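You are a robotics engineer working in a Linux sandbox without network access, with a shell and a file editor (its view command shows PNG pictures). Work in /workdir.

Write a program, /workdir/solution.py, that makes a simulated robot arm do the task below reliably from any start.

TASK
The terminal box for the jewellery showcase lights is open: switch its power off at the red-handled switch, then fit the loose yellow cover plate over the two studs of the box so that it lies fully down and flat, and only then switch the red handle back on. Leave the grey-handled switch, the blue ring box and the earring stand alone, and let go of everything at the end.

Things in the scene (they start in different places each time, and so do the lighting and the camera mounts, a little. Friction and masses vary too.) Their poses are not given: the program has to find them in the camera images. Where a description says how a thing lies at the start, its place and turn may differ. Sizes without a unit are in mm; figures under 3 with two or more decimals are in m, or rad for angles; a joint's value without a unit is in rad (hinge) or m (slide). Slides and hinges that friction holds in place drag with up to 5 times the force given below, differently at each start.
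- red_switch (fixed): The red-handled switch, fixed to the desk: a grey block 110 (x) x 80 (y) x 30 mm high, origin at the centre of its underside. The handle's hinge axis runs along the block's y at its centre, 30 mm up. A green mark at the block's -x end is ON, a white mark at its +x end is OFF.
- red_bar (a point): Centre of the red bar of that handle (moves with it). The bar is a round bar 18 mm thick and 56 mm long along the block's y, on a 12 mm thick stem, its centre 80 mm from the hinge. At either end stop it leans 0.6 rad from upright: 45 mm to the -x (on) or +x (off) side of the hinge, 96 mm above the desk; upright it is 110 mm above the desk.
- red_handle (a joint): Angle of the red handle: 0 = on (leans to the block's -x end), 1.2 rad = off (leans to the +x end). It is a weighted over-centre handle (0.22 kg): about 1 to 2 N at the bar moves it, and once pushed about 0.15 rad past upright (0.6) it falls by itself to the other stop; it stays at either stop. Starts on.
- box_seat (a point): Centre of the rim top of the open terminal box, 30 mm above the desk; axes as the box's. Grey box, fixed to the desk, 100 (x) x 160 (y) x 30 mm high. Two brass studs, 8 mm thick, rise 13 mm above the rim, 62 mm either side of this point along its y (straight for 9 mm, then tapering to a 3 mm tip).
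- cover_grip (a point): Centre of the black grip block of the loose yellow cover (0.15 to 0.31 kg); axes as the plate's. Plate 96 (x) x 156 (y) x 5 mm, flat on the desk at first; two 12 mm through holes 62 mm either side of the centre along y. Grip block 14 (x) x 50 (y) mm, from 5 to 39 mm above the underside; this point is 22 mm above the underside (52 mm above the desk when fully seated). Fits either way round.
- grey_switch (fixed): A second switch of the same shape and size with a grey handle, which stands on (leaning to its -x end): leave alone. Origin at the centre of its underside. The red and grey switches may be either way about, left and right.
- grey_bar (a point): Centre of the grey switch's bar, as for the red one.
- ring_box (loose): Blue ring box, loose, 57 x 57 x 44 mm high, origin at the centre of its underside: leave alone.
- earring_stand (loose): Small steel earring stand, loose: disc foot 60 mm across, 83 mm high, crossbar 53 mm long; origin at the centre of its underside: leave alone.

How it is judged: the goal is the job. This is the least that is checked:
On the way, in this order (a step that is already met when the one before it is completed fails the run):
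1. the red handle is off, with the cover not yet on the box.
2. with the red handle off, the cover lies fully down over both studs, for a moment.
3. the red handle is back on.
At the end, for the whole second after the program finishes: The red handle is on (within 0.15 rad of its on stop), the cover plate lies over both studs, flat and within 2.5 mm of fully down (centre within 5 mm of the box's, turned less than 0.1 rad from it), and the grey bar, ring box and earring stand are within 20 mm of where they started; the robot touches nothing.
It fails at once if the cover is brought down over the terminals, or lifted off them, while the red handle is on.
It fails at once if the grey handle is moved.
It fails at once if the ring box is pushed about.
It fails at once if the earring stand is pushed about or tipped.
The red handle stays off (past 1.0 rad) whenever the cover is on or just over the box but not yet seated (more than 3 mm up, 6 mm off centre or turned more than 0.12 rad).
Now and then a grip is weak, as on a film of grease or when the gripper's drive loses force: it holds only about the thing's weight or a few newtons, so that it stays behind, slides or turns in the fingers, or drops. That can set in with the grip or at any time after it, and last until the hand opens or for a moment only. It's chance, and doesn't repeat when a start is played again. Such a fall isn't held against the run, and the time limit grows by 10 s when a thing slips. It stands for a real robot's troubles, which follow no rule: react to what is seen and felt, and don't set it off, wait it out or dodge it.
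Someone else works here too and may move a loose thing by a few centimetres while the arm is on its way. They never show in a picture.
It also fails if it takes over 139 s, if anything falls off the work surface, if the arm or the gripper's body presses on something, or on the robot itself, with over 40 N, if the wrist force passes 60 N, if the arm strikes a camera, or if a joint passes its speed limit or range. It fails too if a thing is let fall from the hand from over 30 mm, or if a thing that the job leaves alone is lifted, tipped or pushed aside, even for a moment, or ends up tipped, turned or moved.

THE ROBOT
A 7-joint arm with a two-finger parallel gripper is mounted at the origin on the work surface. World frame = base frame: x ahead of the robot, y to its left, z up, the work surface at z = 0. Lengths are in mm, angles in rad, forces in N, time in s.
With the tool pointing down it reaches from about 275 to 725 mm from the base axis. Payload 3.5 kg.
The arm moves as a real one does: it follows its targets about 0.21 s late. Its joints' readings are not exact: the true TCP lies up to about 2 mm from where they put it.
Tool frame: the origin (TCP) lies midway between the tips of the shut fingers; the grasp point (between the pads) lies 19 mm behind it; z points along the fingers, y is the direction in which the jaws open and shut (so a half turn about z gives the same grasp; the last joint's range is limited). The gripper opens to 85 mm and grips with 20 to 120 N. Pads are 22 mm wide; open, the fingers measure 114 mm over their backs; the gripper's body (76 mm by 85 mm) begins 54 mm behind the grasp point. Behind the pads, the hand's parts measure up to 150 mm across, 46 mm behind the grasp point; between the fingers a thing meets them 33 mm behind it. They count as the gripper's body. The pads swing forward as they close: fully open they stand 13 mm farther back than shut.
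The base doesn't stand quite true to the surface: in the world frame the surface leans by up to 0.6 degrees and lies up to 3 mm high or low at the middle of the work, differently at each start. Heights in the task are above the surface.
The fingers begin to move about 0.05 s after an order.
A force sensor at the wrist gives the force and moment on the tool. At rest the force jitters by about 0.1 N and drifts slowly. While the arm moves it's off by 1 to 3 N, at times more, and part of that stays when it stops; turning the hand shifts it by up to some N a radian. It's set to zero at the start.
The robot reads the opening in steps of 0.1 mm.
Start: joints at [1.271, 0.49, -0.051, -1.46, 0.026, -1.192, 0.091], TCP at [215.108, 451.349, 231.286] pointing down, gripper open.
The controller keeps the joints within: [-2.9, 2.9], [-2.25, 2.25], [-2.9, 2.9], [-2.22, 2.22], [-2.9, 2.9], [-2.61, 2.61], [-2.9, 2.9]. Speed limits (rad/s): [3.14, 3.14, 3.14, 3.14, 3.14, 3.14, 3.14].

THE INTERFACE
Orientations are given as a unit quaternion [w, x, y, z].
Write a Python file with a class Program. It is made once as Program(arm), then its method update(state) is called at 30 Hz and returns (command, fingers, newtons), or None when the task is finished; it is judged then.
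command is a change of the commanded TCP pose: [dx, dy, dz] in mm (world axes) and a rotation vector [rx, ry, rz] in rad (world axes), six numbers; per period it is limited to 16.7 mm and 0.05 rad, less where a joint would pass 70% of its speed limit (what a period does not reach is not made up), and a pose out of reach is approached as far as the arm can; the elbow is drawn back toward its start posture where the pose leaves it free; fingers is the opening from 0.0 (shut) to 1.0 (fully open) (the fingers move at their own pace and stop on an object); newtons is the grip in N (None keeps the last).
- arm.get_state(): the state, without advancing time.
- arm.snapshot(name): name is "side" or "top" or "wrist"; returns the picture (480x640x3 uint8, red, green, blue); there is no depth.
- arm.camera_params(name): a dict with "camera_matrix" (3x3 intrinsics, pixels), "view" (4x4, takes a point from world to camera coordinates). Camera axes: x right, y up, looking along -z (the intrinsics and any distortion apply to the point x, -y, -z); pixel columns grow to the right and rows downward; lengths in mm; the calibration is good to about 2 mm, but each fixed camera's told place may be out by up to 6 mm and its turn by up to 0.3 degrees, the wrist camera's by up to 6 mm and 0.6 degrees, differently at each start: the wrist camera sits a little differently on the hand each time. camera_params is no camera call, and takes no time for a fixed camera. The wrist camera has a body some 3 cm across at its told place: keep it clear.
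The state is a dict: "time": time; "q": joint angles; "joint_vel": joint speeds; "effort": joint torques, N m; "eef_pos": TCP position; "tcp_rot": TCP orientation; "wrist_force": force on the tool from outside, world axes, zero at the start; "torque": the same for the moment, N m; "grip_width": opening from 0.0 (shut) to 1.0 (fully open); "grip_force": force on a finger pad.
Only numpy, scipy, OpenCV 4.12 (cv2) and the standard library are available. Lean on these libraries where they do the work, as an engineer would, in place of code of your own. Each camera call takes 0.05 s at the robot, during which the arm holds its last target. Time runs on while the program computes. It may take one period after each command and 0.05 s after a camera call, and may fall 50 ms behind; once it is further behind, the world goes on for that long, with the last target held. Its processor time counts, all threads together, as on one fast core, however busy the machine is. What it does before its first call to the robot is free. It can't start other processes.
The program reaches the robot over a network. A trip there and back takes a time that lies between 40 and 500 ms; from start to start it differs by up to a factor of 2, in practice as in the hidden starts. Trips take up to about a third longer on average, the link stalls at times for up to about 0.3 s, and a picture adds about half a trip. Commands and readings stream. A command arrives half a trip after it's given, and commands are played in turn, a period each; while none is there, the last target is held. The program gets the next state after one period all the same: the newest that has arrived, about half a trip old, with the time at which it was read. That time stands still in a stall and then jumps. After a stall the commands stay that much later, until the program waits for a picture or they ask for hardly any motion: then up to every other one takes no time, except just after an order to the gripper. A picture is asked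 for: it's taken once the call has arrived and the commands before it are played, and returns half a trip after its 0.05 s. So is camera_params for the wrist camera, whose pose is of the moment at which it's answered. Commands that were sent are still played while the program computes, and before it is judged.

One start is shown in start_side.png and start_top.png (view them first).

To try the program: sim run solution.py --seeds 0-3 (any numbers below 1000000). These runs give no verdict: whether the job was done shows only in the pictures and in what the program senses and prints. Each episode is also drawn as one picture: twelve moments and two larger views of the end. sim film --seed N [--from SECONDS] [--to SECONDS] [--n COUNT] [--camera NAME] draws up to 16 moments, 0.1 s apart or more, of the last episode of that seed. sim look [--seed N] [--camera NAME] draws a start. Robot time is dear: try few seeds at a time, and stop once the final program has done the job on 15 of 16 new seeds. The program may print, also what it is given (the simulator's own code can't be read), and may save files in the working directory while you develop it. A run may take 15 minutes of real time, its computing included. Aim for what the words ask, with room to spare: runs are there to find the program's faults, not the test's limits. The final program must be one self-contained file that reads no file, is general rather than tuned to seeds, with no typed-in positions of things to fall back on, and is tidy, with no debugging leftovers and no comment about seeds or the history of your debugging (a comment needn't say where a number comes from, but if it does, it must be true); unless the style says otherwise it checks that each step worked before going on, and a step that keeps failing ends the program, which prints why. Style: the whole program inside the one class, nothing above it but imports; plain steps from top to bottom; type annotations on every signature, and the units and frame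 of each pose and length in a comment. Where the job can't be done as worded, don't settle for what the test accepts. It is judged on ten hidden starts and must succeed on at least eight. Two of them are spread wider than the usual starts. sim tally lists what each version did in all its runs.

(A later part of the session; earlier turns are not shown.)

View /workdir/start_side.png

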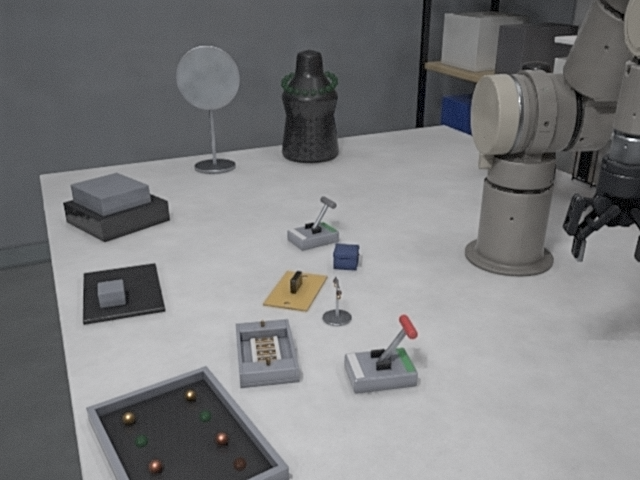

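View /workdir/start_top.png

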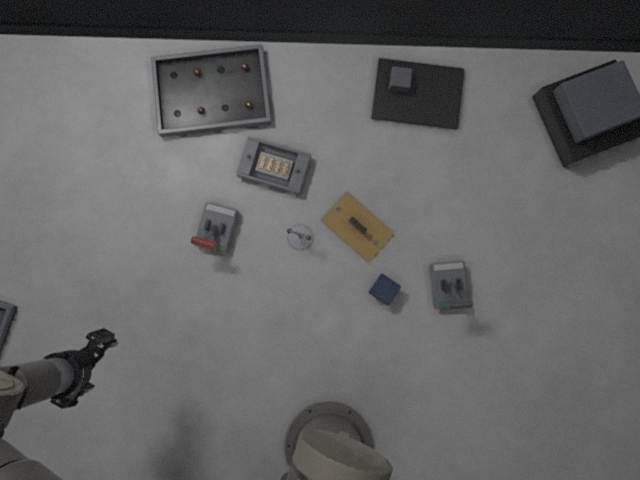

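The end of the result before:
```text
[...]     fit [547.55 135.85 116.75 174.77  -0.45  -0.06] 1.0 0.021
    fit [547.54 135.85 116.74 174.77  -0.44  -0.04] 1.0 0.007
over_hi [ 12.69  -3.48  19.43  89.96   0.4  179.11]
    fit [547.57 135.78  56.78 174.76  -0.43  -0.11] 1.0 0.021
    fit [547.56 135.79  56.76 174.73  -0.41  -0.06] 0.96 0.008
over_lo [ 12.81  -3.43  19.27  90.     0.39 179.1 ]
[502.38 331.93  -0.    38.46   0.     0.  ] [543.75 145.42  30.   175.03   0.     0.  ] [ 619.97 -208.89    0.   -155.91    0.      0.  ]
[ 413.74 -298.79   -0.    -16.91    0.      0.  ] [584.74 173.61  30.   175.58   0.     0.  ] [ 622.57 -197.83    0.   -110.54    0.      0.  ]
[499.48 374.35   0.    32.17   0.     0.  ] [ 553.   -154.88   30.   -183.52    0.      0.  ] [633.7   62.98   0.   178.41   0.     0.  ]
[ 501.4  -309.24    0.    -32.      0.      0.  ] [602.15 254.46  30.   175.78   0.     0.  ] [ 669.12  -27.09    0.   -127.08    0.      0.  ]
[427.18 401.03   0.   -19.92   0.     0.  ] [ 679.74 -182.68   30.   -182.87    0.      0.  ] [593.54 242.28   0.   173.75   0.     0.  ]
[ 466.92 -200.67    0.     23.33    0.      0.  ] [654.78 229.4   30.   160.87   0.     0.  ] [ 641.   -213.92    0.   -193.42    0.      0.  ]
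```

View /workdir/m.png

```bash
cd /workdir; cat > wrap.txt <<'E'

import pickle
Base=Program
class Program(Base):
    def __init__(s,arm):
        np.set_printoptions(precision=1,suppress=True,linewidth=170)
        s.log=[]; s.trace=[]; s.where='init'
        super().__init__(arm); s.id=int(abs(s.state['eef_pos'][0])*1000)%100000; print('id',s.id)
    def c(s,T):
        if T is None: return None
        r=s.coordinates([T])[0]; r[3:]=np.degrees(r[3:]); return r
    def say(s,*a): print(f"{s.state['time']:.1f}",*a)
    def dump(s): pickle.dump((s.log,s.trace,s.wrist_view,s.wrist_matrix),open(f'data/r{s.id}.pkl','wb'))
    def update(s,st):
        s.trace.append((st,s.target[:3,3].copy()))
        r=super().update(st)
        if r is None:
            s.dump(); F=np.array([np.linalg.norm(t[0]['wrist_force']) for t in s.trace]); i=F.argmax(); print('maxF',round(F[i],1),'at',round(s.trace[i][0]['time'],1),'max|q7|',round(max(abs(t[0]['q'][6]) for t in s.trace),2))
        return r
    def look(s,n):
        sh=yield from super().look(n); s.log.append(dict(tag=f"{s.state['time']:.1f}",cam=n,im=sh[0].astype('u1'),P=sh[1],s=s.state)); return sh
    def move(s,path,speed,limit=np.inf,loaded=False):
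        r=yield from super().move(path,speed,limit,loaded)
        if not r: s.say('  STOPPED move',speed,s.felt,s.state['eef_pos'],'w',round(s.state['grip_width']*85,1))
        return r
    def fit_edges(s,*a):
        r=super().fit_edges(*a); s.share=round(r[1],2); return r
    def measure_box(s,*a):
        r=super().measure_box(*a); s.say('box',s.c(r),s.share); return r
    def measure_cover(s,sh,cv,in_jaws=False):
        r=super().measure_cover(sh,cv,in_jaws)
        if in_jaws and r is not None: s.say('held',s.c(np.linalg.inv(s.tool())@r),s.share,'grip',round(s.state['grip_force']),s.state['wrist_force'])
        else: s.say('cover',s.c(r),s.share)
        return r
    def is_seated(s,cv,b):
        r=super().is_seated(cv,b); o=np.linalg.inv(b)@cv
        if np.linalg.norm(o[:3,3])<60: s.say('seated?',r,o[:3,3],np.degrees(Rotation.from_matrix(o[:3,:3]).as_rotvec()))
        return r
    def throw_handle(s,sw,side):
        n=len(s.trace); yield from super().throw_handle(sw,side)
        bar=s.spot_bar((s.log[-1]['im'].astype('f4'),s.log[-1]['P']))
        s.say('thrown',side,s.c(sw)[[0,1,3]],'bar',(np.linalg.inv(sw)@bar)[:2,3],'F',round(max(np.linalg.norm(t[0]['wrist_force']-s.trace[n][0]['wrist_force']) for t in s.trace[n:]),1))
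E
cat > dev.sh <<'E'
cat solution.py wrap.txt $2 > dev.py; sim run dev.py --seeds $1
E
bash dev.sh 1-2
```

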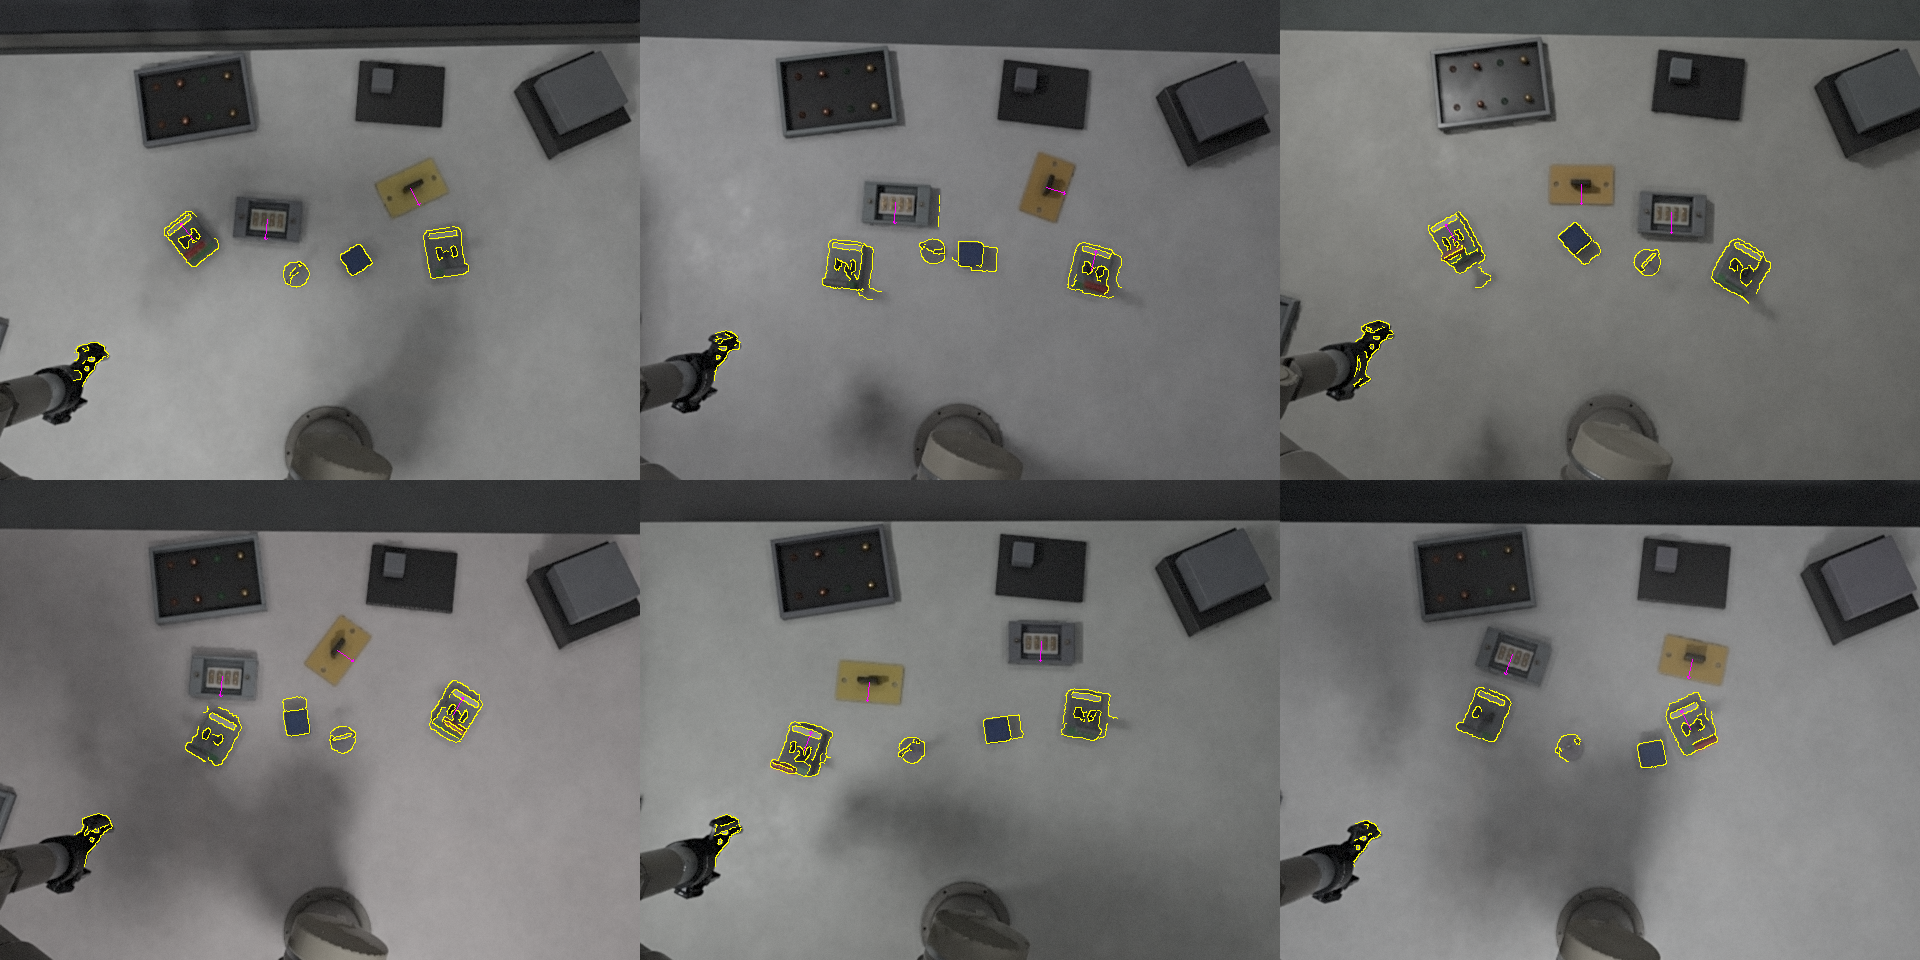

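```text
seed 1: ran (58.93 s, 0.1 s of it while the program computed)
  peaks (forces smoothed over 0.04 s; joint_speed as a share of its limit): {'wrist_N': 13.15, 'joint_speed': 0.29}
  printed:
    id 12644
    19.2 thrown 1 [503.  322.6  38.1] bar [45.9  1.2] F 11.1
    23.1 box [553.7 138.1  31.3 174.6  -0.    0.1] 0.93
    26.1 cover [ 629.3 -217.6    0.9 -155.4   -0.2   -0.1] 1.0
    28.0 cover [ 628.4 -216.1   -0.  -155.3   -0.6   -0.1] 1.0
    33.1 held [  0.7  -3.4  11.2  89.8   0.5 179.7] 1.0 grip 61 [-3.4  1.7 -2.1]
    37.2 held [  0.8  -3.3  11.5  89.8   0.5 180. ] 0.98 grip 61 [-2.7  2.8 -2.2]
    44.0 held [  0.9  -3.   11.   89.8   0.5 179.9] 0.93 grip 63 [-5.6  3.4 12.9]
    44.0 seated? True [0.  0.1 0.4] [-0.1  0.   0. ]
    47.2 cover [554.7 138.3  32.5 174.7  -0.3   0.4] 0.92
    47.2 seated? True [-1.  -0.3  1.2] [ 0.3 -0.3  0.1]
    56.6 thrown -1 [503.  322.6  38.1] bar [-45.6   0.5] F 8.0
    Done: the cover is seated and the power is back on.
    maxF 14.8 at 44.2 max|q7| 2.02
seed 2: ran (52.46 s, 0.16 s of it while the program computed)
  peaks (forces smoothed over 0.04 s; joint_speed as a share of its limit): {'wrist_N': 8.45, 'joint_speed': 0.41}; upsets: ['cover was moved 19 mm at 18.7 s']
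  printed:
    id 13028
    13.1 thrown 1 [ 419.6 -318.8  -15.1] bar [44.6  1.6] F 9.8
    16.7 box [576.6 164.4  32.5 177.8   0.1  -0.1] 0.81
    19.8 cover [ 643.8 -220.7   -1.5 -108.6   -0.1    0. ] 0.98
    21.7 cover [ 643.3 -219.3   -2.2 -108.6   -0.3    0.1] 0.96
    26.9 held [   0.3    1.5   10.9   90.1    0.4 -180. ] 0.98 grip 60 [-1.  -0.7 -2.4]
    31.1 held [  0.4   1.5  10.8  90.4   0.4 179.4] 0.98 grip 60 [-1.3  0.3 -2.1]
    37.8 held [  0.3   1.6  10.9  90.2   0.4 179.5] 0.93 grip 61 [-1.6 -0.4  4.5]
    37.8 seated? True [-0.3 -0.2 -0.3] [0.  0.1 0.2]
    41.0 cover [576.5 164.7  32.3 178.    0.4  -0.3] 0.94
    41.0 seated? True [ 0.1 -0.3 -0.2] [-0.2  0.3  0.2]
    50.2 thrown -1 [ 419.6 -318.8  -15.1] bar [-45.1   0.6] F 6.2
    Done: the cover is seated and the power is back on.
    maxF 10.4 at 9.7 max|q7| 2.01
seed 1 drawn, picture: /workdir/pics/film_5_1.png
seed 2 drawn, picture: /workdir/pics/film_5_2.png
2 run
```

View /workdir/pics/film_5_2.png

```bash
cd /workdir; cat > tr.py <<'E'
import pickle,sys,numpy as np
np.set_printoptions(precision=1,suppress=True,linewidth=170)
log,tr,*_=pickle.load(open(f'data/r{sys.argv[1]}.pkl','rb'))
for s,p in tr[::int(sys.argv[4])]:
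    if float(sys.argv[2])<s['time']<float(sys.argv[3]): print(round(s['time'],2),p,s['eef_pos'],s['wrist_force'],round(s['grip_width']*85,1),round(s['grip_force']))
E
python3 tr.py 13028 7 11.5 2; python3 tr.py 12644 41 45 4
```

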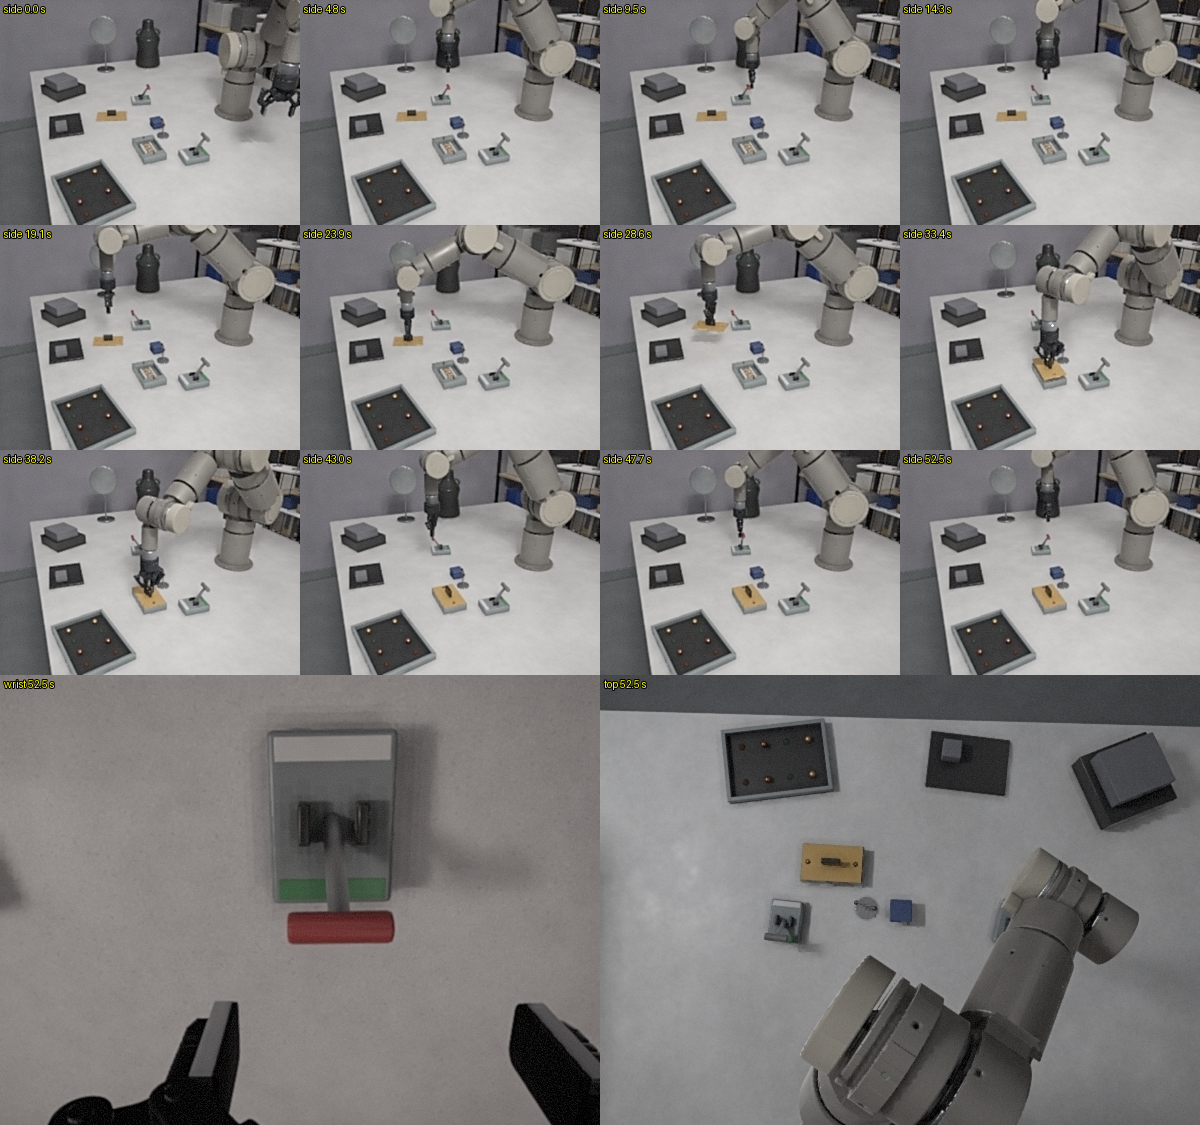

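```text
7.14 [ 341.6 -297.9  125.4] [ 341.5 -297.8  125. ] [-0.4 -0.5  0.4] 0.0 0
7.2 [ 341.6 -297.9  125.3] [ 341.1 -297.7  124.4] [-0.8 -0.7  0.1] 0.0 0
7.27 [ 341.6 -297.9  125. ] [ 341.  -297.6  124.2] [-1.  -0.4  0.1] 0.0 0
7.34 [ 341.6 -297.9  123.4] [ 341.1 -297.7  124.4] [-1.3 -0.4 -0. ] 0.0 0
7.41 [ 341.6 -297.8  120. ] [ 341.1 -297.8  124.6] [-1.1 -0.3  0.2] 0.0 0
7.47 [ 341.6 -297.8  115.3] [ 341.1 -297.9  124.7] [-1.1 -0.5  0.2] 0.0 0
7.54 [ 341.5 -297.8  110.4] [ 341.2 -297.9  124.8] [-1.  -0.4 -0. ] 0.0 0
7.61 [ 341.5 -297.8  105.4] [ 341.2 -297.9  124.8] [-0.7 -0.3  0.3] 0.0 0
7.67 [ 341.5 -297.7  100.4] [ 341.2 -297.9  124.8] [-0.9 -0.3  0.2] 0.0 0
7.73 [ 341.4 -297.7   95.4] [ 341.2 -297.9  124.6] [-0.9 -0.5  0.1] 0.0 0
7.81 [ 341.4 -297.7   90.4] [ 341.4 -298.   123.9] [-1.1 -0.6  0.2] 0.0 0
7.87 [ 341.4 -297.6   85.4] [ 341.7 -298.1  122.9] [-1.4 -0.3  0.3] 0.0 0
7.94 [ 341.3 -297.6   80.4] [ 342.1 -298.4  120.2] [-1.  -0.7  0.5] 0.0 0
8.01 [ 341.3 -297.6   75.9] [ 341.8 -298.2  115.8] [-0.9 -0.3  0.8] 0.0 0
8.07 [ 341.3 -297.6   72.7] [ 341.4 -298.   110.8] [-1.3 -0.2  0.8] 0.0 0
8.14 [ 341.3 -297.6   71.3] [ 341.1 -298.   105.7] [-1.  -0.4  0.4] 0.0 0
8.2 [ 341.3 -297.6   71.1] [ 340.9 -298.1  101.4] [-0.7 -0.7  0.4] 0.0 0
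8.28 [ 341.3 -297.6   71. ] [ 340.7 -298.2   95.9] [-1.2 -0.7  0. ] 0.0 0
8.33 [ 341.3 -297.6   71. ] [ 340.8 -298.1   91.8] [-0.9 -0.5  0.3] 0.0 0
8.4 [ 341.3 -297.6   71.1] [ 340.9 -298.    87. ] [-0.5 -0.4  0. ] 0.0 0
8.47 [ 341.8 -297.7   71.3] [ 340.8 -297.9   82.2] [-0.2 -1.   0.1] 0.0 0
8.54 [ 343.2 -298.1   72.1] [ 340.6 -297.6   77.4] [-0.4 -0.3 -0.3] 0.0 0
8.6 [ 345.7 -298.8   73.3] [ 340.5 -297.5   74.7] [-0.6 -0.6 -0.6] 0.0 0
8.67 [ 348.5 -299.5   74.8] [ 340.6 -297.4   72.7] [-0.7 -0.4 -0.2] 0.0 0
8.74 [ 351.3 -300.3   76.2] [ 340.8 -297.3   71.7] [-0.6 -0.4 -0.3] 0.0 0
8.8 [ 354.2 -301.1   77.8] [ 341.1 -297.3   71.3] [-0.8 -0.6  0.1] 0.0 0
8.87 [ 357.  -301.8   79.4] [ 341.1 -297.3   71. ] [-0.8 -0.4  0.3] 0.0 0
8.93 [ 359.8 -302.6   81. ] [ 341.1 -297.4   70.8] [-0.8 -0.4  0. ] 0.0 0
9.01 [ 362.6 -303.3   82.7] [ 341.4 -297.5   70.7] [-1.  -0.5  0.1] 0.0 0
9.07 [ 365.4 -304.1   84.2] [ 341.7 -297.3   70.9] [-1.3 -0.6 -0.3] 0.0 0
9.13 [ 368.3 -304.9   85.7] [ 343.7 -297.9   72.1] [-1.2 -0.8 -0.6] 0.0 0
9.2 [ 371.3 -305.7   87. ] [ 346.9 -299.    73.7] [-0.5 -0.2 -0.7] 0.0 0
9.27 [ 374.3 -306.5   88.2] [ 349.9 -300.    75.4] [-0.8 -0.6 -0.3] 0.0 0
9.33 [ 377.3 -307.3   89.3] [ 352.7 -300.8   76.9] [-0.7 -0.5  0. ] 0.0 0
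9.4 [ 380.4 -308.1   90.2] [ 355.3 -301.4   78.3] [-1.  -0.2  0.2] 0.0 0
9.47 [ 383.5 -309.    91. ] [ 358.4 -302.2   80. ] [-0.6 -0.4 -0.1] 0.0 0
9.53 [ 386.7 -309.8   91.6] [ 360.7 -302.8   81.3] [-1.4 -0.8 -0.9] -0.0 2
9.6 [ 389.9 -310.7   92.1] [ 362.6 -303.3   82.8] [-4.4  0.9  2.8] 0.0 2
9.68 [ 393.1 -311.6   92.5] [ 365.2 -304.    84.5] [-7.6  3.4  6.3] 0.0 3
9.74 [ 396.3 -312.4   92.8] [ 368.7 -305.2   85.9] [-3.9  0.7  3.3] 0.0 2
9.8 [ 399.5 -313.3   92.9] [ 371.9 -306.1   87. ] [-3.8  0.4  3. ] 0.0 2
9.87 [ 402.7 -314.2   92.8] [ 375.3 -307.    88.1] [-3.4  0.3  2.2] 0.0 1
9.94 [ 405.9 -315.    92.7] [ 379.  -308.    89.1] [-3.  -0.5  1.7] 0.0 1
10.01 [ 409.1 -315.9   92.4] [ 382.2 -308.7   89.9] [-2.9  0.3  2. ] 0.0 1
10.07 [ 412.3 -316.8   91.9] [ 384.9 -309.4   90.5] [-2.5 -0.3  1.9] 0.0 1
10.14 [ 415.4 -317.6   91.3] [ 388.5 -310.4   91.1] [-2.1 -0.   0.9] 0.0 1
10.21 [ 418.6 -318.5   90.6] [ 391.7 -311.2   91.6] [-2.1 -0.3  1. ] 0.0 1
10.28 [ 421.5 -319.3   89.8] [ 394.9 -312.1   91.9] [-1.7 -0.3  0.6] 0.0 0
10.33 [ 423.8 -319.9   89.2] [ 397.7 -312.8   92. ] [-1.5 -0.3  0.6] 0.0 0
10.4 [ 425.  -320.2   88.8] [ 400.9 -313.7   92. ] [-1.9 -0.2  0.5] 0.0 0
10.47 [ 425.3 -320.3   88.7] [ 404.1 -314.6   91.9] [-1.7 -0.2  0.5] 0.0 0
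10.53 [ 425.3 -320.3   88.7] [ 407.2 -315.5   91.7] [-1.3 -0.1  0.2] 0.0 0
10.6 [ 425.3 -320.3   88.7] [ 410.4 -316.3   91.3] [-1.3 -0.2  0.3] 0.0 0
10.67 [ 425.3 -320.3   88.7] [ 413.6 -317.2   90.8] [-0.9 -0.2 -0.2] 0.0 0
10.73 [ 425.2 -320.2   88.9] [ 416.6 -318.    90.1] [-1.1 -0.3  0.1] 0.0 0
10.8 [ 424.5 -320.1   89.6] [ 419.5 -318.7   89.4] [-1.  -0.6  0.3] 0.0 0
10.88 [ 422.9 -319.6   91.2] [ 421.9 -319.4   88.7] [-1.  -0.6  0.1] 0.0 0
10.93 [ 420.9 -319.1   93.3] [ 423.  -319.7   88.3] [-0.9 -0.5  0. ] 0.0 0
11.0 [ 419.  -318.6   95.2] [ 423.7 -319.9   88.2] [-0.8 -0.5 -0.1] 0.0 0
11.07 [ 418.  -318.3   96.3] [ 424.1 -320.1   88.2] [-1.1 -0.6  0.2] 0.0 0
11.13 [ 417.7 -318.2   96.6] [ 424.4 -320.2   88.2] [-0.8 -0.5  0.1] 0.0 0
11.21 [ 417.6 -318.2   96.7] [ 424.5 -320.2   88. ] [-0.8 -0.6  0.2] 0.0 0
11.27 [ 417.6 -318.2   96.7] [ 424.5 -320.3   87.9] [-0.8 -0.6  0. ] 0.0 0
11.33 [ 417.6 -318.2   96.8] [ 424.4 -320.3   88.4] [-0.9 -0.6 -0.6] 0.0 0
11.41 [ 417.6 -318.2   98.1] [ 422.9 -319.9   90.2] [-0.6 -0.7  0.3] 0.0 0
11.47 [ 417.6 -318.2  103.9] [ 421.4 -319.2   91.8] [-0.8 -0.5 -0.1] 0.0 0
41.02 [550.4 139.3  51.5] [550.4 139.3  54.9] [-2.8  3.1 -2. ] 12.9 61
41.16 [550.4 139.3  50.7] [550.4 139.3  54.1] [-2.8  2.9 -1.9] 12.9 61
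41.29 [550.4 139.3  49.9] [550.4 139.3  53.2] [-2.7  3.  -1.9] 12.9 61
41.42 [550.4 139.3  49.1] [550.3 139.2  52.4] [-2.9  2.8 -1.7] 12.9 61
41.56 [550.4 139.3  48.3] [550.4 139.3  51.6] [-2.9  2.9 -1.8] 12.9 61
41.69 [550.4 139.3  47.5] [550.3 139.3  50.8] [-3.2  3.  -2. ] 12.9 61
41.83 [550.4 139.3  46.7] [550.3 139.2  50. ] [-3.   2.7 -2. ] 12.9 61
41.96 [550.4 139.3  45.9] [550.3 139.3  49.2] [-3.   2.9 -1.9] 12.9 61
42.09 [550.4 139.3  45.1] [550.3 139.3  48.4] [-3.1  3.  -1.9] 12.9 61
42.23 [550.4 139.3  44.3] [550.3 139.3  47.6] [-3.1  2.7 -1.9] 12.9 61
42.36 [550.4 139.3  43.5] [550.3 139.3  46.8] [-2.8  2.9 -1.9] 12.9 61
42.49 [550.4 139.3  42.7] [550.3 139.3  46. ] [-2.9  2.8 -2.1] 12.9 61
42.62 [550.4 139.3  42. ] [550.3 139.3  45.2] [-2.9  2.9 -2. ] 12.9 61
42.76 [550.4 139.3  41.7] [550.3 139.2  44.4] [-2.9  2.7 -1.9] 12.9 61
42.89 [550.4 139.3  41.7] [550.4 139.3  43.6] [-3.2  3.  -2.1] 12.9 61
43.02 [550.4 139.3  41.7] [550.4 139.2  43. ] [-3.9  3.   2. ] 12.9 61
43.16 [550.4 139.3  41.7] [550.5 139.3  42.8] [-4.9  3.1  8.3] 12.9 62
43.29 [550.4 139.3  41.7] [550.6 139.2  42.7] [-5.5  3.5 10.9] 12.9 63
44.02 [550.6 139.2  42.7] [550.6 139.2  42.7] [-5.8  3.6 13. ] 12.9 63
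44.15 [550.6 139.2  42.7] [550.6 139.2  42.7] [-5.7  3.7 12.9] 12.9 63
44.28 [550.6 139.2  42.7] [550.6 139.2  42.7] [-5.8  3.5 12.9] 12.9 63
44.77 [550.6 139.2  41.7] [550.5 139.2  41.6] [-3.   2.7 -0. ] 59.4 0
44.91 [550.5 139.2  44.2] [550.6 139.4  41.6] [-2.9  2.8  0.3] 59.4 0
```

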